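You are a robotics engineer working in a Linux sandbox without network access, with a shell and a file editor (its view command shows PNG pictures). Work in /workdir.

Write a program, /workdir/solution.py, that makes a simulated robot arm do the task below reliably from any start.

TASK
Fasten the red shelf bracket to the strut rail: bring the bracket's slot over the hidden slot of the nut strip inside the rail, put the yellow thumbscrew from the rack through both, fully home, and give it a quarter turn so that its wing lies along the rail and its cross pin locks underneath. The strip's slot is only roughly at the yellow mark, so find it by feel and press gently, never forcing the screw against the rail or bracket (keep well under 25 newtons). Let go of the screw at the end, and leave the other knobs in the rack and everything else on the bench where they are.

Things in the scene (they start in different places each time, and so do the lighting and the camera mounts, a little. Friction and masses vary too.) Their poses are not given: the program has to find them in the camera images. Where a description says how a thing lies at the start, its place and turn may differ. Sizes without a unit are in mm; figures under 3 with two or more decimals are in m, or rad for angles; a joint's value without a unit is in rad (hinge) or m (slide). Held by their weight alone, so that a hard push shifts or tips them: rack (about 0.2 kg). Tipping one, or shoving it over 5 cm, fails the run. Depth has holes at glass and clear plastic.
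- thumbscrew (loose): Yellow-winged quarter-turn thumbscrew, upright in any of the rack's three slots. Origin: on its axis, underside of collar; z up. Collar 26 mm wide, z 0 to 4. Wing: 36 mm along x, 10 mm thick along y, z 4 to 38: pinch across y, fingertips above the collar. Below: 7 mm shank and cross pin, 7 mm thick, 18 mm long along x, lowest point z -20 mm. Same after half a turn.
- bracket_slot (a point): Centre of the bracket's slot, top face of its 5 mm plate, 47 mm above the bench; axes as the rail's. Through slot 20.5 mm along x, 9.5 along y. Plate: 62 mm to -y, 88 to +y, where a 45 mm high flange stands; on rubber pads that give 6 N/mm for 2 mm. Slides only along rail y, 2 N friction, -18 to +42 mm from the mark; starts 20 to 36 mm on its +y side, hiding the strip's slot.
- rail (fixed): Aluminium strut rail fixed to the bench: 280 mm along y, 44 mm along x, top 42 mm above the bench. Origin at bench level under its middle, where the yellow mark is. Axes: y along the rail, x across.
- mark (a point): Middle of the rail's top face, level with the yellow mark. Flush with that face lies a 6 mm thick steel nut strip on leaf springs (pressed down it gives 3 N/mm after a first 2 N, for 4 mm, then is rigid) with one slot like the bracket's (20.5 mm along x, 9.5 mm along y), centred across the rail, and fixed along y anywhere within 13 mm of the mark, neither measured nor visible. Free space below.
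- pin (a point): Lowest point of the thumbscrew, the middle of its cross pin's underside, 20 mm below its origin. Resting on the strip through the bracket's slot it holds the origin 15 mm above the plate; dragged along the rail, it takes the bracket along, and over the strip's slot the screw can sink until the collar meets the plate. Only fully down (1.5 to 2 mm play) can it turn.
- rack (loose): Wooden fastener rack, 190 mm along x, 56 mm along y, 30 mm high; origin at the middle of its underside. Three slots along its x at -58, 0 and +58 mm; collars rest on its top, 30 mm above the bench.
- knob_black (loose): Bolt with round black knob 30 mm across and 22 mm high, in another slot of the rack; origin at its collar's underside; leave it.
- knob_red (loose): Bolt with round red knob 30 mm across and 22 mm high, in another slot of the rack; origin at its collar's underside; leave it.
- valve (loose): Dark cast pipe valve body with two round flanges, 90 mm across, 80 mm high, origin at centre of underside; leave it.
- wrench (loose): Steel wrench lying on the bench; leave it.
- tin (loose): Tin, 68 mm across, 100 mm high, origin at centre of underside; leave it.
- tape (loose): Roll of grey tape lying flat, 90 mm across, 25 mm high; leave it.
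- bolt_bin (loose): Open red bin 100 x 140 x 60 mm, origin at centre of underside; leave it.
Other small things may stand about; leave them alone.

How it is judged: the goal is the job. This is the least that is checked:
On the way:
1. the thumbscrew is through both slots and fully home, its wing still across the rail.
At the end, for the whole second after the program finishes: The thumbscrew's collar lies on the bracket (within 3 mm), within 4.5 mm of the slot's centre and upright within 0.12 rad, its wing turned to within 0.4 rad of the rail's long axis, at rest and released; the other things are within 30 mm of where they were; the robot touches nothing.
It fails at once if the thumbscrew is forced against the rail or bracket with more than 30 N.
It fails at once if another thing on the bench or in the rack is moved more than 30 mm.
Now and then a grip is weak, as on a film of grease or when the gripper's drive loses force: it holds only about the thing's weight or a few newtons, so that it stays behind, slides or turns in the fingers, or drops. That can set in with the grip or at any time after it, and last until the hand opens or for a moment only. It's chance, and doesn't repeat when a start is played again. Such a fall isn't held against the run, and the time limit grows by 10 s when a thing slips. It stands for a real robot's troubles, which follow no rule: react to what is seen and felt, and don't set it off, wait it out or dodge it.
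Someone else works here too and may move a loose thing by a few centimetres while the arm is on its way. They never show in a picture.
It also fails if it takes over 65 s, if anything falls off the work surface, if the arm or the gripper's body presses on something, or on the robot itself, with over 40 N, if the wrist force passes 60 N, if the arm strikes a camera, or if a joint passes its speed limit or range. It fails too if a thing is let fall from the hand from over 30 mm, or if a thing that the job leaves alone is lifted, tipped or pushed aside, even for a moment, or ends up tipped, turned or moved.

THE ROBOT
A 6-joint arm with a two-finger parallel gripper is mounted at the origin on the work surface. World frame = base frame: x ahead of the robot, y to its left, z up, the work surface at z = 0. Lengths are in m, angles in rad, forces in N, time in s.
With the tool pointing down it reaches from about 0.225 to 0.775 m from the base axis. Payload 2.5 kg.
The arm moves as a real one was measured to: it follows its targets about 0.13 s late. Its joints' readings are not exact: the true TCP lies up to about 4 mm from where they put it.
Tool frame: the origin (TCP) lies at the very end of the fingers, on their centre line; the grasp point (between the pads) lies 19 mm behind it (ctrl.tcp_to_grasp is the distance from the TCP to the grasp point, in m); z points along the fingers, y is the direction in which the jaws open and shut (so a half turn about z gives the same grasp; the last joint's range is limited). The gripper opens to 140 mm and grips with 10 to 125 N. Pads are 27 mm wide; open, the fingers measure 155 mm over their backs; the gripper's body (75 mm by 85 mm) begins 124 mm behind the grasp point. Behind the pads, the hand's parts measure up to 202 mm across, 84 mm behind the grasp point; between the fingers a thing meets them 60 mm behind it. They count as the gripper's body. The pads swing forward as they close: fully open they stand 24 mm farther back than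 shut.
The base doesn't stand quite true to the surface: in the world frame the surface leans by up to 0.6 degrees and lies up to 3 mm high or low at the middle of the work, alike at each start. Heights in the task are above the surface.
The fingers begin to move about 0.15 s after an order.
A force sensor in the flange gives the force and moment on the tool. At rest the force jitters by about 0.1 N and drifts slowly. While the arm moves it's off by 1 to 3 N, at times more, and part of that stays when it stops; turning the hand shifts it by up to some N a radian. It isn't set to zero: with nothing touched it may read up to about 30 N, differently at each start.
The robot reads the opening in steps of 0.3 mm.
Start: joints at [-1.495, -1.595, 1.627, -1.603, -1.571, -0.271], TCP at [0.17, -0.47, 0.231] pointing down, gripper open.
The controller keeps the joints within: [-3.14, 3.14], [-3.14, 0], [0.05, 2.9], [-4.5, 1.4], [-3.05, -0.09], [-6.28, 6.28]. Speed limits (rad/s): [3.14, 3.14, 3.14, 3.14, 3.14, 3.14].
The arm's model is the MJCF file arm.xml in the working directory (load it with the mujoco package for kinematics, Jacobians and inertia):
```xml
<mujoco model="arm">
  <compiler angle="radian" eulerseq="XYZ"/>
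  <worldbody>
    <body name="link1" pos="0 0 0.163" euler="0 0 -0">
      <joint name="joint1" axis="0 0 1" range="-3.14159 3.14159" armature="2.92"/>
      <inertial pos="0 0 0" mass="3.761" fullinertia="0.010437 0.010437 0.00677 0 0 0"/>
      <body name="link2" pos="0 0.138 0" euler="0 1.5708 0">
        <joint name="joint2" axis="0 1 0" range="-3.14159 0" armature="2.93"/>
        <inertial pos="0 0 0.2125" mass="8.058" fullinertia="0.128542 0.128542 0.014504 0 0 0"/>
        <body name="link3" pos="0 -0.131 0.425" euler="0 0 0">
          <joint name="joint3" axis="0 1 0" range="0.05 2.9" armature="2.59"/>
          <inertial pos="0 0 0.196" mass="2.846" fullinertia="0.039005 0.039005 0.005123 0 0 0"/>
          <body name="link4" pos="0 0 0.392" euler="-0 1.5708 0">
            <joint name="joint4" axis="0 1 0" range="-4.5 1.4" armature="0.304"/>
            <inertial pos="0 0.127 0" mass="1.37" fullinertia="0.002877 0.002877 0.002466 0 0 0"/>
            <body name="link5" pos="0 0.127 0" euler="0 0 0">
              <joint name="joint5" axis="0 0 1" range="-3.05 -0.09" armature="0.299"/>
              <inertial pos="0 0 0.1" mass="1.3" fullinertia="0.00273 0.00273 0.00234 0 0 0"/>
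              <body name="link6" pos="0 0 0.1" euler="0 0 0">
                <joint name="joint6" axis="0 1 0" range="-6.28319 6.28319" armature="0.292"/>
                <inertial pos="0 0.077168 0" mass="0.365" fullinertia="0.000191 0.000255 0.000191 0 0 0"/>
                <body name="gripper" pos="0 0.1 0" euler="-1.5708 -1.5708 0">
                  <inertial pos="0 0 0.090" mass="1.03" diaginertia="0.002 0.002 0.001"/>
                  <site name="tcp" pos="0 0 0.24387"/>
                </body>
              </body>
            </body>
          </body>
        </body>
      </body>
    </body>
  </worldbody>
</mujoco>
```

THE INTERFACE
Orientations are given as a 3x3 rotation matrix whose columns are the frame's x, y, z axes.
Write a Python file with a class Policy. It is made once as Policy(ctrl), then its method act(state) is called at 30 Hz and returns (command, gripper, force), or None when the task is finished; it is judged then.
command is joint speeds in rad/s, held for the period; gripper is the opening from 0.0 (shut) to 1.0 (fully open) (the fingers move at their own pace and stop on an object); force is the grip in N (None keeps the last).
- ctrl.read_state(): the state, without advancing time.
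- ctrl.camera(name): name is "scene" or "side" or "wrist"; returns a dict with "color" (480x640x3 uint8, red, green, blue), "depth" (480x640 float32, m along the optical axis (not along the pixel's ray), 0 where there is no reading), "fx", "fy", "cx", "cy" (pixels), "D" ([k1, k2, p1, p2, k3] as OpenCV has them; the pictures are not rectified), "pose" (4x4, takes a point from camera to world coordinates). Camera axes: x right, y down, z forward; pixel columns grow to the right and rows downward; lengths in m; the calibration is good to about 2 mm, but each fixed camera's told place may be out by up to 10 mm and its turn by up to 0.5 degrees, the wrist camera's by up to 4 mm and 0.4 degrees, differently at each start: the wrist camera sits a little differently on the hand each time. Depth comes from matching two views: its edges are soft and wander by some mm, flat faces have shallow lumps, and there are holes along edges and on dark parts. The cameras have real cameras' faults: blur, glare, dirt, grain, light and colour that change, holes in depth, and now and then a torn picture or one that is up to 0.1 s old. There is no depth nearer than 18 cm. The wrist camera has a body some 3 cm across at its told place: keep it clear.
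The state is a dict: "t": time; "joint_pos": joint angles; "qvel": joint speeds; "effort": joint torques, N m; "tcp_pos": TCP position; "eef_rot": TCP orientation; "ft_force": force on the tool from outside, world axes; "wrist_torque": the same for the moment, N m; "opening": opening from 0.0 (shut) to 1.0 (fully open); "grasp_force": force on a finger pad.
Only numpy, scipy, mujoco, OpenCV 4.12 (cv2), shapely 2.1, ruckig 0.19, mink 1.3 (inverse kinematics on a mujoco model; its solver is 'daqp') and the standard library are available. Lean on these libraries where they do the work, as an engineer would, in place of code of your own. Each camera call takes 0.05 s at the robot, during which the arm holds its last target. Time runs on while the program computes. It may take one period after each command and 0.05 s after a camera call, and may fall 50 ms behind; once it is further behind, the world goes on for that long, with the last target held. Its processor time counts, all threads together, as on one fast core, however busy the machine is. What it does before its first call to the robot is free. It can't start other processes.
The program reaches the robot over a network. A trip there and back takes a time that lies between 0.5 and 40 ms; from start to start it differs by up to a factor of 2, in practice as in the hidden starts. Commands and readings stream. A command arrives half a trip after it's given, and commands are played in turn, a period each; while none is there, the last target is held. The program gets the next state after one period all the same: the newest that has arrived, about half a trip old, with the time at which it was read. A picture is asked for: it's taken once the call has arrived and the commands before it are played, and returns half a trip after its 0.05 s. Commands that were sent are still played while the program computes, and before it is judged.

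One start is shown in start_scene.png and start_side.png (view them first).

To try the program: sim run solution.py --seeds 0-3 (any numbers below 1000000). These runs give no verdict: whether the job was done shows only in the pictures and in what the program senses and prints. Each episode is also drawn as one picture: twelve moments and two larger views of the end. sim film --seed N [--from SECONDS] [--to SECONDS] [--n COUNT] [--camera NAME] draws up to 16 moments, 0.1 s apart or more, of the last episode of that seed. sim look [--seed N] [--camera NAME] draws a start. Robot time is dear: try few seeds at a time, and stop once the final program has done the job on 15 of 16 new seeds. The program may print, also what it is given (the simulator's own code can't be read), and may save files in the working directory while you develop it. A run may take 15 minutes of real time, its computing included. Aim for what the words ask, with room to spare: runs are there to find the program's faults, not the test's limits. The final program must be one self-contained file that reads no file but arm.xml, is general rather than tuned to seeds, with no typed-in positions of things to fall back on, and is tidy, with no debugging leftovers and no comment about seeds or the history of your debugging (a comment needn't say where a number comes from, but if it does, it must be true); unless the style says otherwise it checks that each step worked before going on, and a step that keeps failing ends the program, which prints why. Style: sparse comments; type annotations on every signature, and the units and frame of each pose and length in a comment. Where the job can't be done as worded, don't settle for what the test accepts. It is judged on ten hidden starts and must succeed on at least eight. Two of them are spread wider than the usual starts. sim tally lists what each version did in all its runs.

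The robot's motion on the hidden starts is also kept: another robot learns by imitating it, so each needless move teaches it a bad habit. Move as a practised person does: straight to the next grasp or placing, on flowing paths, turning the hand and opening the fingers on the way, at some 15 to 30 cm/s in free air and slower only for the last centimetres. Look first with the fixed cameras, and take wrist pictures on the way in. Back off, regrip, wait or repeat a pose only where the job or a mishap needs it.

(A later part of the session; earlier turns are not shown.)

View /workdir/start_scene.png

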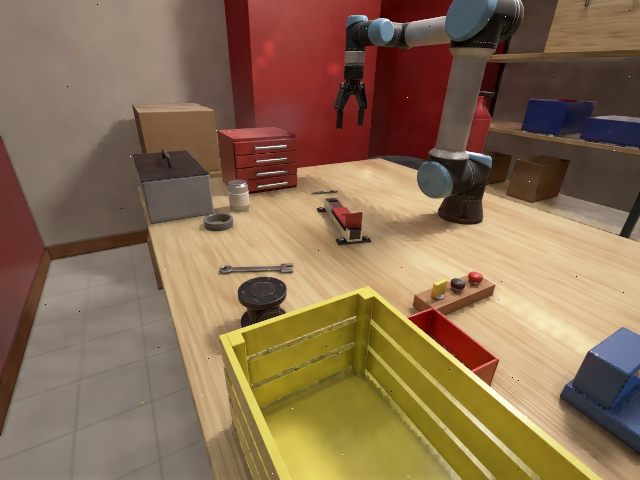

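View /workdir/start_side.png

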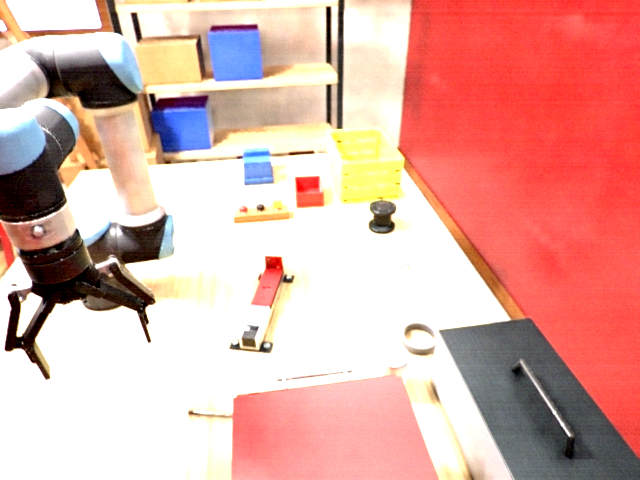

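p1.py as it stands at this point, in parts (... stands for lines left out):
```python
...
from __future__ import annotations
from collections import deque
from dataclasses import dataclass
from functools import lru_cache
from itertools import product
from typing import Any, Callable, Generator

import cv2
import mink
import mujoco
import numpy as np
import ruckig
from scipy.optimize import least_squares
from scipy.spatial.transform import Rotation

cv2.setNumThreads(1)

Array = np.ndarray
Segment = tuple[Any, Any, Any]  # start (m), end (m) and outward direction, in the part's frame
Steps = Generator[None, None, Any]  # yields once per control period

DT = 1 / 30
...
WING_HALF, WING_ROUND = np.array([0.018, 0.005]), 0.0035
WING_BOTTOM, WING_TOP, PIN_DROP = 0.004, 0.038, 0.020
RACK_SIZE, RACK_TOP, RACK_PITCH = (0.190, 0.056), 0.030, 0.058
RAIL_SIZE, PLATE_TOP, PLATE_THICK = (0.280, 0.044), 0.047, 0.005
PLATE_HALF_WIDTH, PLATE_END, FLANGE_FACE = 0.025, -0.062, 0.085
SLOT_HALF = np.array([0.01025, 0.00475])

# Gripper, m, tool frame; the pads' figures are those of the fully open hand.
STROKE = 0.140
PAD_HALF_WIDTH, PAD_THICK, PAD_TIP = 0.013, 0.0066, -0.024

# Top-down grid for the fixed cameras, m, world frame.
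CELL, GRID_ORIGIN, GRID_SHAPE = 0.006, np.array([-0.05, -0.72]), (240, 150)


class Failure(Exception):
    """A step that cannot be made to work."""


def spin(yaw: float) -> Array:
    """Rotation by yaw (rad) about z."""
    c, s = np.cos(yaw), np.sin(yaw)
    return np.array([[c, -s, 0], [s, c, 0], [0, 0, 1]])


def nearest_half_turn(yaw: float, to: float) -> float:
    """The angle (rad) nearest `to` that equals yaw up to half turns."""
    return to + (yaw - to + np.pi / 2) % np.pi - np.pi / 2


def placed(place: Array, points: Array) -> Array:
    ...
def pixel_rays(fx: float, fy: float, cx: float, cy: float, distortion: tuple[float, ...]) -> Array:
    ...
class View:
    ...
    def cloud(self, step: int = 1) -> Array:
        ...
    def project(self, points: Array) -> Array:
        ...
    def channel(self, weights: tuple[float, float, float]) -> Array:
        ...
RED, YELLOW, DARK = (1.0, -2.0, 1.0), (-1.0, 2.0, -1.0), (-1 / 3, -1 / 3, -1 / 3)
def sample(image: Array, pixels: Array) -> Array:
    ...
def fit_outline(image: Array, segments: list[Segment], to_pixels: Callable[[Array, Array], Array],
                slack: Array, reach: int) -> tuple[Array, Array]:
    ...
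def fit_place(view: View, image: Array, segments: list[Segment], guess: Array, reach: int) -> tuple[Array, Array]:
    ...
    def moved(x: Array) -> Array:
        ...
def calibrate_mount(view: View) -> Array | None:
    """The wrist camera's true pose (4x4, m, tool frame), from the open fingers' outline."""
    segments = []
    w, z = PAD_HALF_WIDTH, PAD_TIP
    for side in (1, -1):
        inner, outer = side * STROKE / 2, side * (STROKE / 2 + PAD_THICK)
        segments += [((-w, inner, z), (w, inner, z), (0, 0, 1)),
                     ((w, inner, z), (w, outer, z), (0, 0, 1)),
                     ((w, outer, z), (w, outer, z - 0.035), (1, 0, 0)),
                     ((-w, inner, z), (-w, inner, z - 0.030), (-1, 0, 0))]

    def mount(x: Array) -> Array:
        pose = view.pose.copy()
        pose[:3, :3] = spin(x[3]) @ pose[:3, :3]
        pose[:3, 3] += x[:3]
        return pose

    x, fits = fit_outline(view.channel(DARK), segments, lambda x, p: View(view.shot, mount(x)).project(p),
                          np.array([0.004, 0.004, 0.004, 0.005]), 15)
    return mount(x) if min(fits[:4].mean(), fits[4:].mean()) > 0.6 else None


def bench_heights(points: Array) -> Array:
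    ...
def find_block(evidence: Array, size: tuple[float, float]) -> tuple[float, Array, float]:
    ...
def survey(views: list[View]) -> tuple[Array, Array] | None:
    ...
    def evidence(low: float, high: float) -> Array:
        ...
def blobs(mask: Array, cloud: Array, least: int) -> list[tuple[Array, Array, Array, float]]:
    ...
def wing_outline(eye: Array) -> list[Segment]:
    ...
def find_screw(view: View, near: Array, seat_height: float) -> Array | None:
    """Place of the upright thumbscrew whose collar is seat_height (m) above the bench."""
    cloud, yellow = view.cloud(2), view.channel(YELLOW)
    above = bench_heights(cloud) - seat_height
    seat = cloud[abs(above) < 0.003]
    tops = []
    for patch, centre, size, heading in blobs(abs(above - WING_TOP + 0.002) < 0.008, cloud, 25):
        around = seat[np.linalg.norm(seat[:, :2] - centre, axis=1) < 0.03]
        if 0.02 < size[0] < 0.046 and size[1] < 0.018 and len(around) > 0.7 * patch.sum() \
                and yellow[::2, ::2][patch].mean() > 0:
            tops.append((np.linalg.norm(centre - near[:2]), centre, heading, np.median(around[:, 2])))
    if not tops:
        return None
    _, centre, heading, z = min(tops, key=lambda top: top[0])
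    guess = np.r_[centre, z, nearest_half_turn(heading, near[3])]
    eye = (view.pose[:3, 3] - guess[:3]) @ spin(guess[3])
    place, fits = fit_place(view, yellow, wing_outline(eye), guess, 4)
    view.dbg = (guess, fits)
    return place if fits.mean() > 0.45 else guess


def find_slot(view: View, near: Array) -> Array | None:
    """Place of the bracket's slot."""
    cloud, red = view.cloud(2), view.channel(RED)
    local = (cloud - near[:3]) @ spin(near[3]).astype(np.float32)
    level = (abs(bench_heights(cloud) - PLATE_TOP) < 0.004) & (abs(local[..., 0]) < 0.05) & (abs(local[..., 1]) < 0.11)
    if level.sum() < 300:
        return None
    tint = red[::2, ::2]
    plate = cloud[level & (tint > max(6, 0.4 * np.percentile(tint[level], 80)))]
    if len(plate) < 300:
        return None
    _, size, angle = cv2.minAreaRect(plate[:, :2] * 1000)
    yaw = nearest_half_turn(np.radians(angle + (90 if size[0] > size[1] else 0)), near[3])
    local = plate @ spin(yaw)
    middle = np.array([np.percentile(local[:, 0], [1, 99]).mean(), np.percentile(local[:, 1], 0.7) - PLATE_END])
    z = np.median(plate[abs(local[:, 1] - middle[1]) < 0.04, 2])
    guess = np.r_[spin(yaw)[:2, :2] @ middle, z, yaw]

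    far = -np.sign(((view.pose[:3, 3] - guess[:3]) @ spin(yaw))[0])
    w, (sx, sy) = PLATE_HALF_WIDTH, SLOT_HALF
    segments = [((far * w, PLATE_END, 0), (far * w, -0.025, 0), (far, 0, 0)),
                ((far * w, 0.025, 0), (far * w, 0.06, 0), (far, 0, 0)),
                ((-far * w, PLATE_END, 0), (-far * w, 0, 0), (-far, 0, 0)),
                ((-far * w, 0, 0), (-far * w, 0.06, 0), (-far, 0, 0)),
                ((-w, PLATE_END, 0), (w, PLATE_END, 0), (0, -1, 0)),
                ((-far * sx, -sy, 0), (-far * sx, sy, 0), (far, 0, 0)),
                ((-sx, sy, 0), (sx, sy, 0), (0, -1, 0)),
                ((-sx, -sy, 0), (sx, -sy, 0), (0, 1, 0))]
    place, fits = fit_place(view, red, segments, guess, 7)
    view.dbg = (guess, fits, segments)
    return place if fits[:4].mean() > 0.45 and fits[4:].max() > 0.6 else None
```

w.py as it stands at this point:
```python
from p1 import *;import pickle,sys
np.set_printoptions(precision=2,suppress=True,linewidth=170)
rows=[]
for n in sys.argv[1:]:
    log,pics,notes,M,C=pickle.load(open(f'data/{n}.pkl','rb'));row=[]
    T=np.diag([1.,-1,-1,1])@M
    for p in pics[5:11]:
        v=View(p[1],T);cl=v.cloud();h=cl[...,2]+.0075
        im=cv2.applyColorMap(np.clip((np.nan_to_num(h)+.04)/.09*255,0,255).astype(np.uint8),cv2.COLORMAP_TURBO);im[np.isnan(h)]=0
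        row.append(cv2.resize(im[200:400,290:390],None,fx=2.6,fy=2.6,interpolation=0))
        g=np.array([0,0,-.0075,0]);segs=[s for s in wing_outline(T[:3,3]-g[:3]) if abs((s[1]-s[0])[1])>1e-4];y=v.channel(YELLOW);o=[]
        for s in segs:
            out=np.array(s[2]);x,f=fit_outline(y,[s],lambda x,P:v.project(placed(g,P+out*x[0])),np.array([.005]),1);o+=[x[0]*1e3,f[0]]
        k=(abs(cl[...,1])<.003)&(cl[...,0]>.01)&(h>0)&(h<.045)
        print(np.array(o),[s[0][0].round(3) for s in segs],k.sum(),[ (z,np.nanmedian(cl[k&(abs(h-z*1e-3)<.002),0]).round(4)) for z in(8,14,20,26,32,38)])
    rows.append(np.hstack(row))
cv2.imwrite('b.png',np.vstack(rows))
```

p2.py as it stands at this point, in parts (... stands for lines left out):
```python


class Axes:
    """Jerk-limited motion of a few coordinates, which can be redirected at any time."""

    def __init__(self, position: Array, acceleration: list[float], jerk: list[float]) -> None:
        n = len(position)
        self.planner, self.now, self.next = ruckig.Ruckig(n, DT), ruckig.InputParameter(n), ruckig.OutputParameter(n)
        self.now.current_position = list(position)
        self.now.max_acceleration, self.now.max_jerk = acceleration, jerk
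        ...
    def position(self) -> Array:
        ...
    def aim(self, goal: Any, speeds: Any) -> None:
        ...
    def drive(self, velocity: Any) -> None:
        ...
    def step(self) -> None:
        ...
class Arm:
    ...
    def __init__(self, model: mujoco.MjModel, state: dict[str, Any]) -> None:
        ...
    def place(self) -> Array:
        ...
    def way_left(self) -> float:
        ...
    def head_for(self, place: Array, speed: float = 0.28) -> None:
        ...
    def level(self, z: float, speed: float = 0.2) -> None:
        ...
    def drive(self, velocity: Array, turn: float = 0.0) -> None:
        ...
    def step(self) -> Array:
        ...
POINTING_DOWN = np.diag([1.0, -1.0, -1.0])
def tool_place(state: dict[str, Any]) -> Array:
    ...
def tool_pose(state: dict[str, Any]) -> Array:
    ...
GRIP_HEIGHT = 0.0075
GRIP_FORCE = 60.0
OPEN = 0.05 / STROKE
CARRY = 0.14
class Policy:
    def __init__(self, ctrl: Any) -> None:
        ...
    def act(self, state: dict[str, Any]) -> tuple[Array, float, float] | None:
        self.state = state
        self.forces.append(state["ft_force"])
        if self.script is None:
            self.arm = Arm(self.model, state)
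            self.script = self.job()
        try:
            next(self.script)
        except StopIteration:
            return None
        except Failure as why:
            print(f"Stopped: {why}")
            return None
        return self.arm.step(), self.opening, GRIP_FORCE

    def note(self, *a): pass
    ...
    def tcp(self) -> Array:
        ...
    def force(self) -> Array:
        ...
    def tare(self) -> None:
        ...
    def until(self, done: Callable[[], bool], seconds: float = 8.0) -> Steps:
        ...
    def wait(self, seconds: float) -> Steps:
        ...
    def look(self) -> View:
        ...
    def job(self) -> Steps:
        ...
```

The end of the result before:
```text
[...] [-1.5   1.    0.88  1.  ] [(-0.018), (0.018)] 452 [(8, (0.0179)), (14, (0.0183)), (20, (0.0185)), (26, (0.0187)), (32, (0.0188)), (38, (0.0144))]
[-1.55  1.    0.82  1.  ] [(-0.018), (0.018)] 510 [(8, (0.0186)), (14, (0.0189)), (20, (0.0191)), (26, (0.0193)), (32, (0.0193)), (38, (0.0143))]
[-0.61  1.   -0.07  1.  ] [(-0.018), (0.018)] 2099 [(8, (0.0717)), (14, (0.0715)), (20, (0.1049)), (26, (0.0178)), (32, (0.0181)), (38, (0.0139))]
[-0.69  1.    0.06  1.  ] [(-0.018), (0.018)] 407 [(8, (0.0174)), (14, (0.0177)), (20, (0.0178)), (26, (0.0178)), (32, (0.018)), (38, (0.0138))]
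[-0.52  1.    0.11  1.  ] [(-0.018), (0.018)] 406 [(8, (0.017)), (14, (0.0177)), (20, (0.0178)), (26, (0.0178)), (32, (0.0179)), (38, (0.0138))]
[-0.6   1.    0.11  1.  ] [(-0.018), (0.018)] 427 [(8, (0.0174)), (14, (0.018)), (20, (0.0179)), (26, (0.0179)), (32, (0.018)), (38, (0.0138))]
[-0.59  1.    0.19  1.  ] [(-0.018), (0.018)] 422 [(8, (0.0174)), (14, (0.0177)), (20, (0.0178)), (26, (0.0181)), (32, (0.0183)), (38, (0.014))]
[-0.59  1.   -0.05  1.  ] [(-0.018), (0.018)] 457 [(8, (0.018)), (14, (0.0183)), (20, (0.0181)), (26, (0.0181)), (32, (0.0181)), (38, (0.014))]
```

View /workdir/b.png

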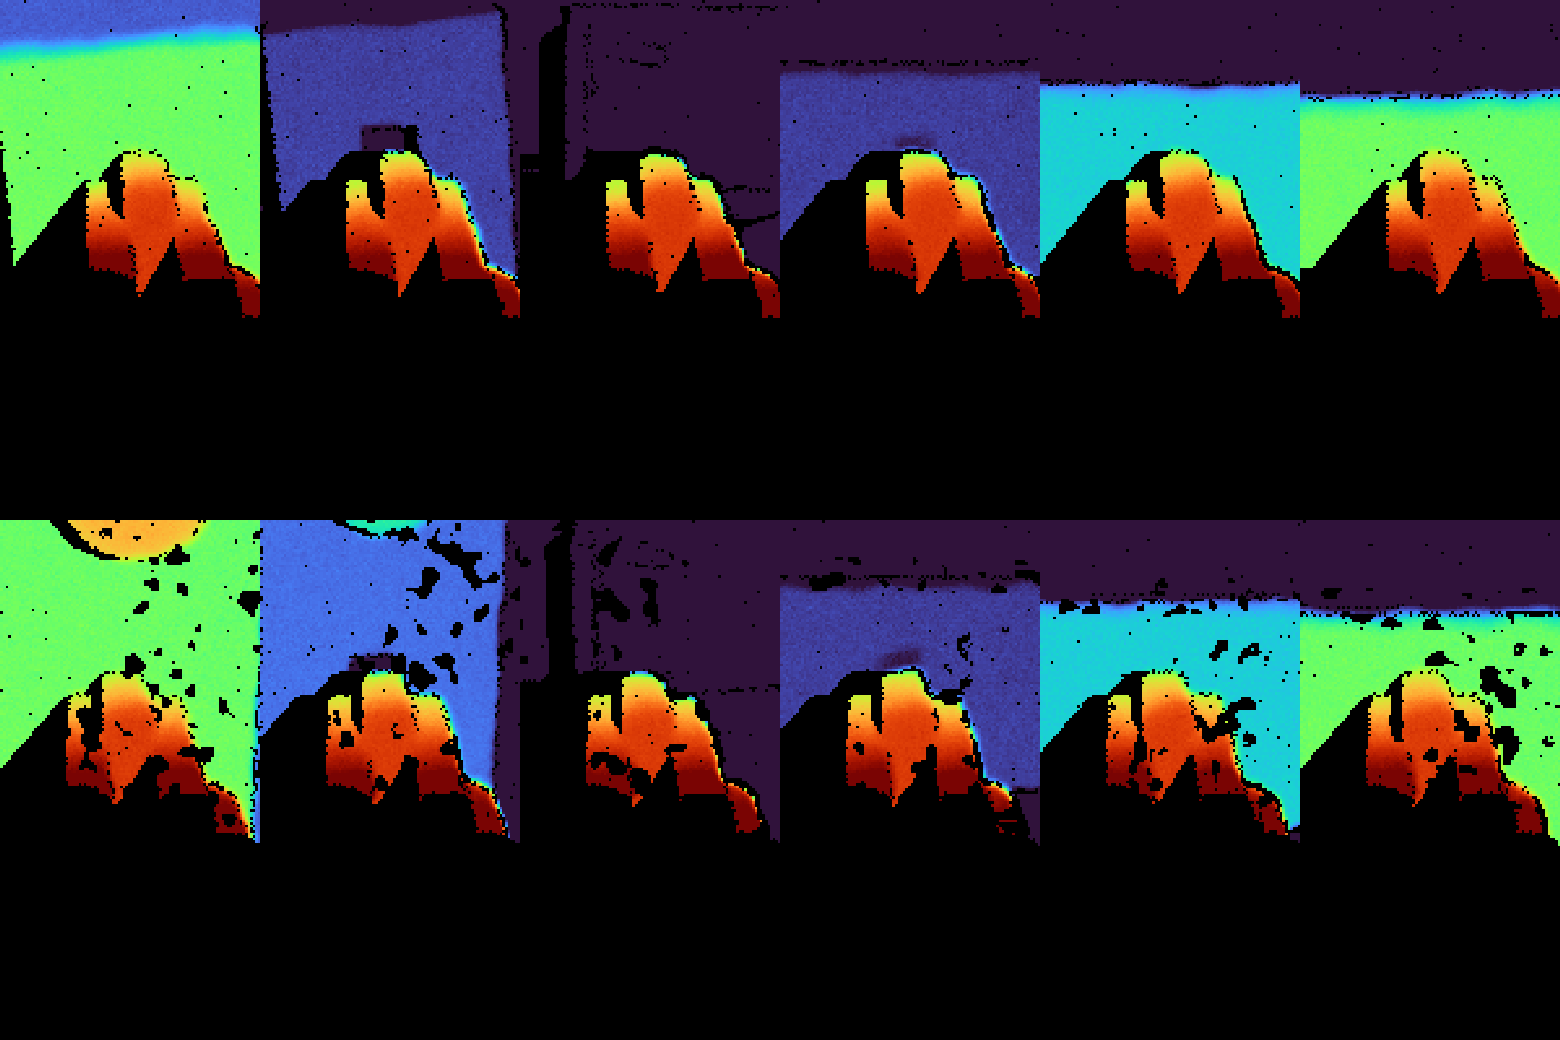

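```bash
cd /workdir; python - <<'E'
s=open('p1.py').read()
s=s.replace("    view.dbg = (guess, fits)\n","").replace("    view.dbg = (guess, fits, segments)\n","")
s=s.replace('''def nearest_half_turn''','''def lean(pitch: float) -> Array:
    """Rotation by pitch (rad) about y."""
    c, s = np.cos(pitch), np.sin(pitch)
    return np.array([[c, 0, s], [0, 1, 0], [-s, 0, c]])


def nearest_half_turn''',1)
s=s.replace("from scipy.spatial.transform import Rotation\n","")
s=s.replace("    return mount(x) if min(fits[:4].mean(), fits[4:].mean()) > 0.6 else None","    return mount(x) if min(fits[:4].mean(), fits[4:].mean()) > 0.6 and abs(x[:3]).max() < 0.008 else None")
s+='''

def find_held(view: View) -> tuple[Array, float] | None:
    """The held screw's pin (m) and its tilt about y (rad), in the view's frame, which is the hand's."""
    cloud = view.cloud()[180:420, 280:420].reshape(-1, 3)
    x, y, z = cloud.T
    between = (abs(y) < 0.0025) & (abs(x) < 0.035) & (z > -0.002) & (z < 0.05)
    if between.sum() < 60:
        return None
    profile = cloud[between][::2, ::2].astype(float)
    top = np.percentile(profile[:, 1], 90)
    core = np.array([WING_HALF[0], (WING_TOP - WING_BOTTOM) / 2]) - WING_ROUND

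    def distance(p: Array) -> Array:
        beyond = abs((profile - p[:2]) @ lean(p[2])[::2, ::2]) - core
        return np.linalg.norm(np.maximum(beyond, 0), axis=1) + np.minimum(beyond.max(1), 0) - WING_ROUND

    start = np.array([np.percentile(profile[:, 0], 95) - WING_HALF[0], top - core[1] - WING_ROUND, 0])
    fit = least_squares(distance, start, loss="soft_l1", f_scale=0.0005, x_scale=[1, 1, 50], max_nfev=15)
    if np.mean(abs(fit.fun) < 0.0012) < 0.7:
        return None
    tilt = fit.x[2] if abs(fit.x[2]) > 0.07 else 0.0
    pin = np.array([fit.x[0], 0, fit.x[1]]) - lean(tilt)[:, 2] * (PIN_DROP + (WING_BOTTOM + WING_TOP) / 2)
    view.dbg = fit.x, np.mean(abs(fit.fun) < 0.0012), len(profile)
    return pin, tilt
'''
open('p1.py','w').write(s)
E
cat > w.py <<'E'
from p1 import *;import pickle,sys,time
np.set_printoptions(precision=4,suppress=True,linewidth=170)
for n in sys.argv[1:]:
    log,pics,notes,M,C=pickle.load(open(f'data/{n}.pkl','rb'))
    T=np.diag([1.,-1,-1,1])@M
    for p in pics[3:]:
        v=View(p[1],T);v.dbg=0;t=time.time();print(p[2]['t'],find_held(v),v.dbg,round(time.time()-t,3))
E
python w.py r88114 r23305| sed 's/np.float..//g'
```

```text
3.1583 None 0 0.058
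3.8833 None 0 0.004
5.4 (array([ 0.0008,  0.    , -0.0276]), 0.0) (array([0.0008, 0.0134, 0.0309]), (0.9296875), 256) 0.01
5.8833 (array([ 0.001 ,  0.    , -0.0275]), 0.0) (array([0.001 , 0.0135, 0.0362]), (0.9529411764705882), 255) 0.008
6.9333 (array([ 0.0006,  0.    , -0.0274]), 0.0) (array([0.0006, 0.0136, 0.0403]), (0.9554655870445344), 247) 0.009
7.6167 (array([ 0.0009,  0.    , -0.0273]), 0.0) (array([0.0009, 0.0137, 0.0474]), (0.9561752988047809), 251) 0.009
9.7333 (array([ 0.0006,  0.    , -0.0276]), 0.0) (array([0.0006, 0.0134, 0.0193]), (0.9444444444444444), 252) 0.008
12.9583 (array([ 0.0011,  0.    , -0.0276]), 0.0) (array([0.0011, 0.0134, 0.0204]), (0.9372549019607843), 255) 0.007
15.775 None 0 0.003
3.125 None 0 0.003
3.8167 None 0 0.004
5.3333 (array([-0.0002,  0.    , -0.0278]), 0.0) (array([-0.0002,  0.0132,  0.024 ]), (0.908675799086758), 219) 0.009
5.7833 (array([-0.0002,  0.    , -0.0277]), 0.0) (array([-0.0002,  0.0133,  0.0229]), (0.970873786407767), 206) 0.008
7.6333 (array([-0.0002,  0.    , -0.0278]), 0.0) (array([-0.0002,  0.0132,  0.0247]), (0.958974358974359), 195) 0.007
8.3167 (array([-0.0001,  0.    , -0.028 ]), 0.0) (array([-0.0001,  0.013 ,  0.0142]), (0.9497716894977168), 219) 0.007
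10.4667 (array([-0.0001,  0.    , -0.0277]), 0.0) (array([-0.0001,  0.0133,  0.0433]), (0.9444444444444444), 216) 0.007
13.9917 (array([ 0.0002,  0.    , -0.028 ]), 0.0) (array([0.0002, 0.013 , 0.0041]), (0.9389671361502347), 213) 0.007
16.8083 None 0 0.003
```

```bash
cd /workdir; python - <<'E'
s=open('p1.py').read()
s=s.replace("    tilt = fit.x[2] if abs(fit.x[2]) > 0.07 else 0.0\n","    tilt = fit.x[2] - SOFT_EDGE_TILT\n    tilt = tilt if abs(tilt) > 0.06 else 0.0\n")
s=s.replace("    view.dbg = fit.x, np.mean(abs(fit.fun) < 0.0012), len(profile)\n","")
s=s.replace("# Top-down grid","SOFT_EDGE_TILT = 0.025  # rad by which soft depth edges make a held, upright wing seem to lean\n\n# Top-down grid")
s=s.replace('''class Failure(Exception):
    """A step that cannot be made to work."""
''','''class Failure(Exception):
    """A step that cannot be made to work."""


class Dropped(Exception):
    """The thumbscrew is no longer between the fingers."""
''')
open('p1.py','w').write(s)
E
cat > p2.py <<'E'


class Axes:
    """Jerk-limited motion of a few coordinates, which can be redirected at any time."""

    def __init__(self, position: Array, acceleration: list[float], jerk: list[float]) -> None:
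        n = len(position)
        self.planner, self.now, self.next = ruckig.Ruckig(n, DT), ruckig.InputParameter(n), ruckig.OutputParameter(n)
        self.now.current_position = list(position)
        self.now.max_acceleration, self.now.max_jerk = acceleration, jerk
        self.now.synchronization = ruckig.Synchronization.Phase
        self.aim(position, [1.0] * n)

    @property
    def position(self) -> Array:
        return np.array(self.now.current_position)

    def aim(self, goal: Any, speeds: Any) -> None:
        self.now.control_interface = ruckig.ControlInterface.Position
        self.now.target_position, self.now.max_velocity = list(goal), list(speeds)
        self.now.target_velocity = [0.0] * len(goal)
        self.goal, self.arrived = np.array(goal), False

    def drive(self, velocity: Any) -> None:
        self.now.control_interface = ruckig.ControlInterface.Velocity
        self.now.target_velocity = list(velocity)

    def shift(self, by: Any) -> None:
        """Add to the coordinates and their goal alike, so that the motion is unchanged."""
        self.goal = self.goal + by
        self.now.current_position, self.now.target_position = list(self.position + by), list(self.goal)

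    def step(self) -> None:
        self.arrived = self.planner.update(self.now, self.next) == ruckig.Result.Finished
        self.next.pass_to_input(self.now)


class Arm:
    """Steers the thumbscrew's pin, or the point where a well-held one would be (m and rad, world).

    The hand frame is the tool frame turned half about x, so that its z is up when the tool points down.
    """

    def __init__(self, model: mujoco.MjModel, state: dict[str, Any]) -> None:
        self.joints = mink.Configuration(model, state["joint_pos"])
        self.task = mink.FrameTask("tcp", "site", position_cost=1.0, orientation_cost=0.3)
        self.limits = [mink.ConfigurationLimit(model),
                       mink.VelocityLimit(model, {f"joint{i}": 2.6 for i in range(1, 7)})]
        self.pin, self.tilt = WELL_HELD, 0.0  # m and rad, hand frame
        x, y, z = self.measured(state)
        yaw = np.arctan2(state["eef_rot"][1, 0], state["eef_rot"][0, 0])
        self.plane = Axes(np.array([x, y, yaw, 0.0]), [0.8, 0.8, 6.0, 3.0], [8.0, 8.0, 50.0, 30.0])
        self.height = Axes(np.array([z]), [0.9], [12.0])

    def measured(self, state: dict[str, Any]) -> Array:
        """The pin (m, world) as the joints' readings have it."""
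        return state["tcp_pos"] + state["eef_rot"] @ HAND_TO_TOOL @ self.pin

    @property
    def place(self) -> Array:
        """Where the pin has been told to be."""
        return np.insert(self.plane.position[:3], 2, self.height.position)

    @property
    def hand(self) -> Array:
        """The hand frame's told orientation in the world."""
        _, _, yaw, pitch = self.plane.position
        return spin(yaw) @ lean(pitch - self.tilt)

    @property
    def way_left(self) -> float:
        return float(np.linalg.norm((self.plane.goal - self.plane.position)[:2]))

    @property
    def arrived(self) -> bool:
        return self.plane.arrived and self.height.arrived

    def hold(self, pin: Array, tilt: float) -> None:
        """Steer from now on a screw with this pin (m) and tilt (rad) in the hand frame."""
        dx, dy, dz = self.hand @ (pin - self.pin)
        self.plane.shift([dx, dy, 0, tilt - self.tilt])
        self.height.shift([dz])
        self.pin, self.tilt = pin, tilt

    def head_for(self, place: Array, speed: float = 0.28) -> None:
        """Move level at speed (m/s) to the place's x, y and yaw, bringing the screw upright."""
        way = abs(place[:2] - self.plane.position[:2]) + 1e-6
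        speed *= way.max() / np.linalg.norm(way)
        self.plane.aim([place[0], place[1], place[3], 0.0], [speed, speed, 1.5, 0.8])

    def level(self, z: float, speed: float = 0.2) -> None:
        """Move up or down to z (m, world) at speed (m/s)."""
        self.height.aim([z], [speed])

    def glide(self, velocity: Array) -> None:
        """Move level at velocity (m/s, world)."""
        self.plane.drive([velocity[0], velocity[1], 0.0, 0.0])

    def step(self) -> Array:
        self.plane.step()
        self.height.step()
        turn = mink.SO3.from_matrix(self.hand @ HAND_TO_TOOL)
        self.task.set_target(mink.SE3.from_rotation_and_translation(turn, self.place[:3] - self.hand @ self.pin))
        speeds = mink.solve_ik(self.joints, [self.task], DT, "daqp", damping=1e-8, limits=self.limits)
        self.joints.integrate_inplace(speeds, DT)
        return speeds


HAND_TO_TOOL = np.diag([1.0, -1.0, -1.0])
WELL_HELD = np.array([0, 0, -0.0275])  # the pin, m, hand frame: the fingertips clear the collar by 3.5 mm
SENSOR_TO_PIN = 0.27  # m along the tool
GRIP_FORCE, PRESS = 60.0, 5.5
WIDE, NARROW, LOOSE = 0.050, 0.030, 0.014  # openings, m
CARRY_HEIGHT = 0.112  # of the pin, m, world: clears the bracket's flange
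HOVER = 0.052  # m above the grip, where the wing is in full view
FEEL_SPEED, DRAG_SPEED = 0.013, 0.016  # m/s
SEARCH_RANGE = (-0.052, -0.003)  # the strip's slot from where the bracket's starts, m along rail y


class Policy:
    def __init__(self, ctrl: Any) -> None:
        self.ctrl = ctrl
        self.model = mujoco.MjModel.from_xml_path("arm.xml")
        self.script: Steps | None = None
        self.opening = STROKE
        self.wrenches: deque[Array] = deque(maxlen=6)
        self.zero = np.zeros(6)

    def act(self, state: dict[str, Any]) -> tuple[Array, float, float] | None:
        self.state = state
        self.wrenches.append(np.r_[state["ft_force"], state["wrist_torque"]])
        if self.script is None:
            self.arm = Arm(self.model, state)
            self.script = self.job()
        try:
            next(self.script)
        except StopIteration:
            return None
        except Failure as why:
            print(f"Stopped: {why}")
            return None
        return self.arm.step(), self.opening / STROKE, GRIP_FORCE

    def note(self, *a): pass

    # Senses

    @property
    def pin(self) -> Array:
        """m, world."""
        return self.arm.measured(self.state)

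    @property
    def gap(self) -> float:
        """Between the pads, m."""
        return self.state["opening"] * STROKE

    @property
    def gripping(self) -> bool:
        return self.state["grasp_force"] > GRIP_FORCE / 2 and 0.005 < self.gap < 0.012

    @property
    def load(self) -> Array:
        """Force on the pin (N, world); sideways it comes from the moment, which is the steadier reading."""
        _, _, up, about_x, about_y, _ = self.wrenches[-1] - self.zero
        lever = self.state["eef_rot"][:, 2] * SENSOR_TO_PIN
        return np.array([(about_y + lever[0] * up) / lever[2], (lever[1] * up - about_x) / lever[2], up])

    def tare(self) -> None:
        self.zero = np.mean(self.wrenches, axis=0)

    def give(self) -> Array:
        """Level velocity (m/s, world) that yields to a sideways load greater than sliding friction."""
        side = self.load * [1, 1, 0]
        size = np.linalg.norm(side) + 1e-9
        return side / size * np.clip((size - 3.5) * 0.0005, 0, 0.005)

    def look(self) -> View:
        shot = self.ctrl.camera("wrist")
        return View(shot, shot["pose"] @ np.linalg.inv(self.told_mount) @ self.mount)

    def see_held(self, view: View) -> bool:
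        """Update how the screw lies in the hand; False if the picture doesn't show it there."""
        to_hand = np.eye(4)
        to_hand[:3, :3] = HAND_TO_TOOL
        held = find_held(View(view.shot, to_hand @ self.mount))
        self.note('held', held, self.gap, self.state["grasp_force"])
        if held is not None:
            self.arm.hold(*held)
        return held is not None

    @property
    def slipped(self) -> bool:
        return bool(np.linalg.norm(self.arm.pin - WELL_HELD) > 0.003 or self.arm.tilt != 0 or not self.gripping)

    def until(self, done: Callable[[], bool], seconds: float = 6.0) -> Steps:
        """Let the motion run until done() or the time is up; returns which."""
        for _ in range(round(seconds / DT)):
            yield
            if self.opening == 0 and self.gap < 0.003:
                raise Dropped
            if done():
                return True
        return False

    def pause(self, seconds: float) -> Steps:
        yield from self.until(lambda: False, seconds)

    # Steps

    def job(self) -> Steps:
        screw = yield from self.set_off()
        for _ in range(5):
            try:
                screw = yield from self.grasp(screw, RACK_TOP)
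                if (yield from self.lift(screw)):
                    yield from self.enter_bracket()
                    yield from self.feel_home()
                    break
            except Dropped:
                self.note('dropped')
                self.opening = WIDE
                self.arm.hold(WELL_HELD, 0.0)
                self.arm.head_for(self.arm.place)
                self.arm.level(CARRY_HEIGHT)
                yield from self.until(lambda: self.arm.arrived)
        else:
            raise Failure("the thumbscrew keeps slipping from the fingers")
        yield from self.lock()

    def set_off(self) -> Steps:
        """Find the bracket's slot and the screw roughly, and start for the screw; returns its place."""
        for _ in range(3):
            shots = [self.ctrl.camera(name) for name in ("scene", "side")]
            found = survey([View(shot, shot["pose"]) for shot in shots])
            if found is not None:
                break
        else:
            raise Failure("the fixed cameras don't show the rail and the rack")
        self.slot, screw = found
        self.bracket_start: Array | None = None
        screw[3] = nearest_half_turn(screw[3], nearest_half_turn(self.slot[3], 0.0))
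        self.note('survey', self.slot, screw)

        shot = self.ctrl.camera("wrist")
        tool = np.eye(4)
        tool[:3, :3], tool[:3, 3] = self.state["eef_rot"], self.state["tcp_pos"]
        self.told_mount = np.linalg.inv(tool) @ shot["pose"]
        self.arm.head_for(screw)
        self.arm.level(CARRY_HEIGHT + 0.01, 0.035)
        for _ in range(4):
            self.mount = calibrate_mount(View(shot, self.told_mount))
            if self.mount is not None:
                self.note('mount', (self.mount - self.told_mount)[:3, 3])
                return screw
            yield from self.pause(0.35)
            shot = self.ctrl.camera("wrist")
        raise Failure("the wrist camera doesn't show the fingers")

    def grasp(self, screw: Array, seat_height: float) -> Steps:
        """Close in on the upright screw, following it by eye, and pinch its wing; returns its place."""
        arm = self.arm
        self.opening = WIDE
        arm.head_for(screw)
        for _ in range(7):
            yield from self.until(lambda: arm.way_left < 0.075)
            at_hover = arm.arrived and arm.place[2] < screw[2] - PIN_DROP + HOVER + 0.005
            seen = find_screw(self.look(), screw, seat_height)
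            self.note('screw', seen)
            if seen is None:
                if arm.arrived:
                    self.opening = 2 * WIDE
                    arm.level(max(CARRY_HEIGHT, arm.place[2] + 0.02))
            else:
                steady = np.linalg.norm(seen[:2] - arm.place[:2]) < 0.007
                screw, self.opening = seen, WIDE
                arm.head_for(screw)
                if at_hover and steady:
                    break
                arm.level(screw[2] - PIN_DROP + HOVER, 0.15)
            yield from self.until(lambda: arm.arrived)
        else:
            raise Failure("the thumbscrew isn't standing in its slot")

        self.opening = NARROW
        self.tare()
        arm.level(screw[2] - PIN_DROP, 0.1)
        yield from self.until(lambda: arm.arrived or self.load[2] > 10)
        if arm.arrived:
            self.opening = 0.0
            yield from self.until(lambda: self.gripping, 0.9)
        return screw

    def lift(self, screw: Array) -> Steps:
        """Draw the screw from the rack; if the grip doesn't hold, put it back and return False."""
        arm = self.arm
        if self.gripping:
            arm.level(CARRY_HEIGHT)
            yield from self.until(lambda: arm.place[2] > screw[2] + 0.022)
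            in_hand = self.see_held(self.look()) or self.see_held(self.look())
            if in_hand and not self.slipped:
                return True
            self.note('put back')
            if in_hand:
                arm.head_for(screw)
                arm.level(screw[2] - PIN_DROP + 0.004, 0.08)
                yield from self.until(lambda: arm.arrived or self.load[2] > 6)
        yield from self.let_go(screw[2])
        return False

    def let_go(self, seat: float) -> Steps:
        """Open the hand and rise to hover over a screw whose collar is at z = seat (m, world)."""
        arm = self.arm
        self.opening = WIDE
        arm.hold(WELL_HELD, 0.0)
        arm.level(self.pin[2])
        yield from self.until(lambda: self.gap > LOOSE, 1.0)
        arm.head_for(arm.place)
        arm.level(seat - PIN_DROP + HOVER, 0.15)
        yield from self.until(lambda: arm.arrived)

    def see_slot(self) -> bool:
        """Update the slot's place and the screw's lie from one picture, and head for the slot."""
        view = self.look()
        seen = find_slot(view, self.slot)
        self.note('slot', seen)
        if seen is not None:
            self.slot = seen
        in_hand = self.see_held(view)
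        self.arm.head_for(np.r_[self.slot[:3], nearest_half_turn(self.slot[3], self.arm.place[3])])
        return seen is not None and in_hand

    def enter_bracket(self) -> Steps:
        """Carry the screw over, and lower its pin through the bracket's slot onto the strip."""
        arm = self.arm
        arm.head_for(np.r_[self.slot[:3], nearest_half_turn(self.slot[3], arm.place[3])])
        yield from self.until(lambda: arm.way_left < 0.075)
        self.see_slot()
        yield from self.until(lambda: arm.way_left < 0.05)
        for nudge in (0.0, 0.0, 0.0015, -0.0015, 0.003, -0.003):
            for _ in range(5):
                arm.level(self.slot[2] + 0.010, 0.15)
                yield from self.until(lambda: arm.arrived)
                if self.see_slot() and arm.way_left < 0.003 and arm.place[2] > self.slot[2] + 0.005:
                    break
            else:
                raise Failure("the wrist camera doesn't show the screw over the bracket's slot")
            arm.head_for(arm.plane.goal[[0, 1, 2, 2]] + np.r_[spin(self.slot[3])[:, 0] * nudge, 0])
            arm.level(self.slot[2], FEEL_SPEED)
            yield from self.until(lambda: arm.plane.arrived and self.pin[2] < self.slot[2] + 0.004)
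            self.tare()
            if (yield from self.sink()) > 0.003:
                return
        raise Failure("the pin doesn't go into the bracket's slot")

    def sink(self) -> Steps:
        """Lower the screw until it bears on something; returns the pin's depth below the plate's top (m)."""
        arm = self.arm
        floor = self.slot[2] - PIN_DROP - 0.010
        bearing = 0
        arm.level(floor, FEEL_SPEED)

        def settled() -> bool:
            nonlocal bearing
            arm.glide(self.give())
            if bearing and self.load[2] < 2.0:
                bearing = 0
                arm.level(floor, FEEL_SPEED)
            elif bearing:
                bearing += 1
            elif self.load[2] > 3.5:
                bearing = 1
                arm.level(self.pin[2] - 0.0008)
            return bearing > (20 if self.give().any() else 5) or (not bearing and arm.height.arrived)

        yield from self.until(settled)
        arm.glide(np.zeros(3))
        arm.level(arm.place[2])
        self.see_held(self.look())
        self.note('sunk', self.slot[2] - self.pin[2], self.load, bearing)
        return self.slot[2] - self.pin[2]

    def regrip(self) -> Steps:
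        """With the pin standing on the strip, loosen the fingers, centre them on the wing and pinch again."""
        arm = self.arm
        self.note('regrip')
        arm.head_for(arm.place)
        arm.level(self.slot[2] - PLATE_THICK)
        yield from self.until(lambda: arm.arrived)
        standing = arm.place
        self.opening = LOOSE
        yield from self.until(lambda: self.gap > LOOSE - 0.001, 0.6)
        arm.hold(WELL_HELD, 0.0)
        arm.head_for(standing)
        arm.level(standing[2], 0.05)
        yield from self.until(lambda: arm.arrived)
        self.opening = 0.0
        yield from self.until(lambda: self.gripping, 0.9)

    def drag(self, start: Array, way: int) -> Steps:
        """Slide the lightly pressed pin along the rail until it finds a hollow (True) or can't go on (False)."""
        arm = self.arm
        across, along = spin(self.slot[3]).T[:2]
        end = SEARCH_RANGE[way > 0]

        def over() -> bool:
            arm.glide(way * DRAG_SPEED * along + (self.give() @ across) * across)
            arm.height.drive([np.clip((self.load[2] - PRESS) * 0.0004, -0.002, 0.005)])
            return (self.load[2] < 2.8 or -way * (self.load @ along) > 10 or not self.gripping
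                    or way * ((self.pin - start) @ along - end) > 0)

        yield from self.until(over)
        hollow = self.load[2] < 2.8 or not self.gripping
        self.note('drag', hollow, (self.pin - start) @ along, self.load)
        # The support goes about 2 mm before the pin is over the slot's middle.
        rest = self.pin + way * along * (0.0018 if hollow else -0.001)
        arm.head_for(np.r_[rest, arm.place[3]])
        arm.level(arm.place[2] - 0.001, FEEL_SPEED)
        yield from self.until(lambda: arm.plane.arrived)
        return hollow

    def feel_home(self) -> Steps:
        """Drag the bracket with the pin until that sinks through the strip and the collar meets the plate."""
        start, way = self.slot[:3], -1
        for _ in range(8):
            depth = self.slot[2] - self.pin[2]
            if depth > PIN_DROP - 0.0025:
                return
            if depth < 0.002:
                raise Failure("the pin has come out of the bracket's slot")
            if self.slipped and depth < 2 * PLATE_THICK:
                yield from self.regrip()
            elif not (yield from self.drag(start, way)):
                way = -way
            yield from self.sink()
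        raise Failure("the strip's slot wasn't found")

    def lock(self) -> Steps:
        """Turn the wing along the rail, let go, and check by eye that it is seated and turned."""
        arm = self.arm
        goal = nearest_half_turn(self.slot[3], arm.place[3]) - np.pi / 2
        for _ in range(3):
            twist = self.wrenches[-1][5]
            arm.head_for(np.r_[arm.place[:3], goal])
            yield from self.until(lambda: arm.arrived or abs(self.wrenches[-1][5] - twist) > 0.6
                                  or np.linalg.norm(self.load[:2]) > 15)
            self.note('turned', arm.arrived, self.load, self.wrenches[-1][5] - twist)
            screw = np.r_[arm.place[:2], self.slot[2], arm.place[3]]
            arm.head_for(screw)
            yield from self.let_go(self.slot[2])
            for _ in range(3):
                seen = find_screw(self.look(), screw, PLATE_TOP)
                if seen is not None:
                    break
            else:
                raise Failure("the thumbscrew isn't seen seated on the bracket")
            self.note('final', seen, seen - screw, seen[3] - goal)
            if abs(seen[3] - goal) < 0.2:
                print("Fastened.")
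                return
            yield from self.grasp(seen, PLATE_TOP)
        raise Failure("the thumbscrew doesn't turn")
E
cat p1.py p2.py devtail.py > dev.py; sim run dev.py --seeds 2-7 | sed 's/np.float..//g;s/array//g'
```

```text
seed 2: ran (14.85 s, 0.18 s of it while the program computed)
  peaks (forces smoothed over 0.04 s; joint_speed as a share of its limit): {'wrist_N': 8.53, 'joint_speed': 0.47}
  printed:
    0.00 survey [ 0.4346 -0.0826  0.047  -0.2618] [ 0.4644  0.1535  0.03   -0.4363]
    0.00 mount [ 0.003  -0.0004  0.001 ]
    2.77 screw [ 0.4635  0.1473  0.0297 -0.3169]
    3.52 screw [ 0.4625  0.1471  0.0295 -0.3554]
    4.94 held (([ 0.0004,  0.    , -0.0279]), 0.0) 0.00792 60.073134899139404
    5.79 slot [ 0.428  -0.0844  0.0469 -0.2504]
    5.79 held (([-0.    ,  0.    , -0.0277]), 0.0) 0.00792 60.07666826248169
    6.58 slot [ 0.4283 -0.0852  0.0471 -0.25  ]
    6.58 held (([ 0.0004,  0.    , -0.0279]), 0.0) 0.00792 60.065757036209106
    8.12 held (([ 0.    ,  0.    , -0.0278]), 0.0) 0.00792 60.88222146034241
    8.12 sunk 0.006762672412987322 [-1.8336  0.9148  7.1779] 6
    9.71 drag True -0.02138753129960353 [0.9253 1.1758 0.9114]
    11.21 held (([ 0.0001,  0.    , -0.0278]), 0.0) 0.00792 61.04522109031677
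    11.21 sunk 0.02076218187144368 [-1.994   2.8015  8.3361] 7
    12.70 turned True [2.9929 0.286  6.5814] 0.12489018408123771
    13.50 final [ 0.4232 -0.1067  0.0473 -1.8319] [ 0.0006  0.0009  0.0002 -0.0112] -0.011151633011792672
    Fastened.
    LOG r70951
seed 3: ran (15.41 s, 0.14 s of it while the program computed)
  peaks (forces smoothed over 0.04 s; joint_speed as a share of its limit): {'wrist_N': 9.71, 'joint_speed': 0.47}
  printed:
    0.00 survey [ 0.439  -0.0958  0.047   0.    ] [ 0.5585  0.1968  0.03   -0.3491]
    0.00 mount [0.0001 0.0011 0.0032]
    2.99 screw [ 0.5584  0.1927  0.0295 -0.278 ]
    3.75 screw [ 0.5573  0.1924  0.0288 -0.2949]
    5.17 held (([ 0.0002,  0.    , -0.0279]), 0.0) 0.00792 60.313260555267334
    6.28 slot [ 0.4316 -0.0964  0.0467  0.0378]
    6.28 held (([ 0.0001,  0.    , -0.028 ]), 0.0) 0.00792 60.30198097229004
    7.07 slot [ 0.432  -0.0983  0.0475  0.0426]
    7.07 held (([ 0.    ,  0.    , -0.0279]), 0.0) 0.00792 60.29344439506531
    8.58 held (([-0.0002,  0.    , -0.0276]), 0.0) 0.00792 61.08901619911194
    8.58 sunk 0.0063380142905128944 [-1.8543  0.9524  6.7872] 6
    10.17 drag True -0.021409118748501647 [0.4666 1.0239 1.9395]
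    11.77 held (([-0.0001,  0.    , -0.0279]), 0.0) 0.00792 61.22547626495361
    11.77 sunk 0.020800105298132854 [-2.6005  2.3156  7.8844] 9
    13.25 turned True [1.3781 2.4545 6.9502] 0.07819330968792504
    14.05 final [ 0.4345 -0.1205  0.0476 -1.4588] [0.0014 0.0009 0.0002 0.0693] 0.06932635434073497
    Fastened.
    LOG r84433
seed 4: ran (16.73 s, 0.18 s of it while the program computed)
  peaks (forces smoothed over 0.04 s; joint_speed as a share of its limit): {'wrist_N': 7.98, 'joint_speed': 0.47}
  printed:
    0.00 survey [ 0.5614 -0.1518  0.047  -0.2618] [0.601  0.087  0.03   0.1745]
    0.00 mount [-0.0006  0.0013 -0.0014]
    2.80 screw [0.607  0.0918 0.029  0.2034]
    3.56 screw [0.6056 0.0911 0.0286 0.1891]
    4.97 held (([ 0.0005,  0.    , -0.0281]), 0.0) 0.0075899999999999995 60.32683610916138
    5.89 slot [ 0.5638 -0.1496  0.0458 -0.2611]
    5.89 held (([ 0.0002,  0.    , -0.0319]), 0.0) 0.00726 64.88954186439514
    6.61 slot [ 0.564  -0.1508  0.0462 -0.2605]
    6.61 held (([ 0.0001,  0.    , -0.0319]), 0.0) 0.00726 64.928959608078
    8.19 held (([ 0.0002,  0.    , -0.0323]), 0.0) 0.00726 65.77523589134216
    8.19 sunk 0.00742426659054931 [-1.4011  0.7743  7.0058] 6
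    8.19 regrip
    9.44 held (([-0.0006,  0.    , -0.0277]), 0.0) 0.00792 60.9731125831604
    9.44 sunk 0.006471579380367923 [-1.3518  0.6896  6.027 ] 6
    11.62 drag True -0.030973458477594584 [0.7904 1.5236 0.6539]
    13.09 held (([-0.0007,  0.    , -0.0279]), 0.0) 0.00792 61.358420848846436
    13.09 sunk 0.020999690942705547 [-1.4567  2.8287  8.3197] 6
    14.58 turned True [1.0733 2.2107 6.584 ] 0.2673229379303885
    15.38 final [ 0.5558 -0.1818  0.0464 -1.8345] [ 0.0006  0.0006  0.0002 -0.0033] -0.0032599048525778773
    Fastened.
    LOG r23824
seed 5: ran (18.74 s, 0.23 s of it while the program computed)
  peaks (forces smoothed over 0.04 s; joint_speed as a share of its limit): {'wrist_N': 7.3, 'joint_speed': 0.47}
  printed:
    0.00 survey [ 0.6648 -0.1257  0.047  -0.1745] [0.3519 0.2809 0.03   0.1745]
    0.00 mount [-0.0027 -0.0004 -0.0002]
    3.11 screw [0.352  0.2876 0.0305 0.2716]
    3.87 screw [0.3503 0.2864 0.0303 0.2126]
    5.28 held (([ 0.0006,  0.    , -0.0276]), 0.0) 0.00792 60.03478646278381
    7.13 slot [ 0.6608 -0.1282  0.0438 -0.1404]
    7.13 held (([ 0.0008,  0.    , -0.0276]), 0.0) 0.00792 60.035480260849
    7.88 slot [ 0.6605 -0.1276  0.0441 -0.1354]
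    7.88 held (([ 0.0006,  0.    , -0.028 ]), 0.0) 0.00792 60.02199053764343
    9.40 held (([ 0.0006,  0.    , -0.0278]), 0.0) 0.00792 60.639978647232056
    9.40 sunk 0.006377221462798052 [-1.3541  0.5226  5.9312] 6
    11.02 drag True -0.021840421170792473 [0.5687 1.9733 1.1413]
    12.48 held (([ 0.0007,  0.    , -0.0276]), 0.0) 0.00792 60.92635989189148
    12.48 sunk 0.020538944295736303 [-1.6089  2.085   7.2616] 6
    13.27 turned False [1.3979 2.4111 3.5366] -0.6137187198189844
    14.07 final [ 0.6584 -0.1497  0.0442 -1.0303] [ 0.0007  0.0014  0.     -0.0723] 0.6759697375763665
    14.16 screw [ 0.6585 -0.15    0.0442 -1.035 ]
    14.71 screw [ 0.6582 -0.1496  0.0443 -1.0518]
    16.59 turned True [0.3401 0.0039 1.4304] -0.32935552000774093
    17.39 final [ 0.6581 -0.1494  0.0442 -1.7274] [-0.0001  0.0002  0.0001 -0.0212] -0.0211685276661846
    Fastened.
    LOG r30081
seed 6: ran (16.13 s, 0.13 s of it while the program computed)
  peaks (forces smoothed over 0.04 s; joint_speed as a share of its limit): {'wrist_N': 9.39, 'joint_speed': 0.48}
  printed:
    0.00 survey [ 0.4481 -0.0753  0.047  -0.0873] [ 0.4232  0.2841  0.03   -0.0873]
    0.00 mount [0.001  0.0004 0.0031]
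    3.09 screw [ 0.42    0.2827  0.0321 -0.0172]
    3.81 screw [0.4189 0.2819 0.0316 0.0076]
    5.22 held (([ 0.0009,  0.    , -0.0281]), 0.0) 0.0075899999999999995 60.15023946762085
    6.54 slot [ 0.4377 -0.0756  0.0482 -0.0814]
    6.54 held (([ 0.0005,  0.    , -0.0278]), 0.0) 0.0075899999999999995 60.139217376708984
    7.26 slot [ 0.4382 -0.0767  0.0488 -0.0802]
    7.26 held (([ 0.0007,  0.    , -0.0281]), 0.0) 0.0075899999999999995 60.12604594230652
    8.81 held (([ 0.0008,  0.    , -0.0281]), 0.0) 0.0075899999999999995 60.97107768058777
    8.81 sunk 0.007236611231556597 [-2.065   1.0294  7.4413] 6
    10.93 drag True -0.029950701848991398 [0.6524 1.5076 0.7516]
    12.50 held (([ 0.0007,  0.    , -0.0281]), 0.0) 0.0075899999999999995 61.06117844581604
    12.50 sunk 0.020874817245872007 [-2.3789  2.5183  7.5796] 9
    13.98 turned True [1.4916 0.81   5.5141] 0.5086766444972244
    14.78 final [ 0.4363 -0.1078  0.049  -1.6338] [0.0002 0.0005 0.0002 0.0173] 0.01726499374036572
    Fastened.
    LOG r29191
seed 7: ran (15.27 s, 0.17 s of it while the program computed)
  peaks (forces smoothed over 0.04 s; joint_speed as a share of its limit): {'wrist_N': 7.3, 'joint_speed': 0.47}
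  printed:
    0.00 survey [ 0.6534 -0.11    0.047  -0.1745] [0.339 0.255 0.03  0.   ]
    0.00 mount [0.0005 0.002  0.0026]
    2.97 screw [0.3449 0.2451 0.0306 0.1179]
    3.72 screw [0.344  0.2439 0.0303 0.0855]
    5.13 held (([-0.0004,  0.    , -0.0277]), 0.0) 0.00792 60.016844272613525
    6.78 slot [ 0.6534 -0.118   0.0435 -0.1759]
    6.78 held (([-0.0007,  0.    , -0.0274]), 0.0) 0.00792 59.99023139476776
    7.60 slot [ 0.6538 -0.1174  0.0441 -0.171 ]
    7.60 held (([-0.0005,  0.    , -0.0278]), 0.0) 0.00792 59.970805048942566
    9.12 held (([-0.0007,  0.    , -0.0274]), 0.0) 0.00792 60.659111738204956
    9.12 sunk 0.006307073163784774 [-1.7599  0.654   6.3298] 6
    10.18 drag True -0.01275613384790301 [0.4871 0.8028 1.778 ]
    11.64 held (([-0.0004,  0.    , -0.0276]), 0.0) 0.00792 60.872840881347656
    11.64 sunk 0.020581741321234952 [-1.704   1.9766  7.9295] 6
    13.12 turned True [1.9293 1.8365 5.7318] 0.13978419828692512
    13.93 final [ 0.6528 -0.1308  0.0442 -1.7216] [0.0011 0.001  0.0001 0.0202] 0.020222688822184587
    Fastened.
    LOG r49405
seed 2 drawn, picture: /workdir/pics/film_20_2.png
seed 3 drawn, picture: /workdir/pics/film_20_3.png
seed 4 drawn, picture: /workdir/pics/film_20_4.png
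seed 5 drawn, picture: /workdir/pics/film_20_5.png
seed 6 drawn, picture: /workdir/pics/film_20_6.png
seed 7 drawn, picture: /workdir/pics/film_20_7.png
6 run
```

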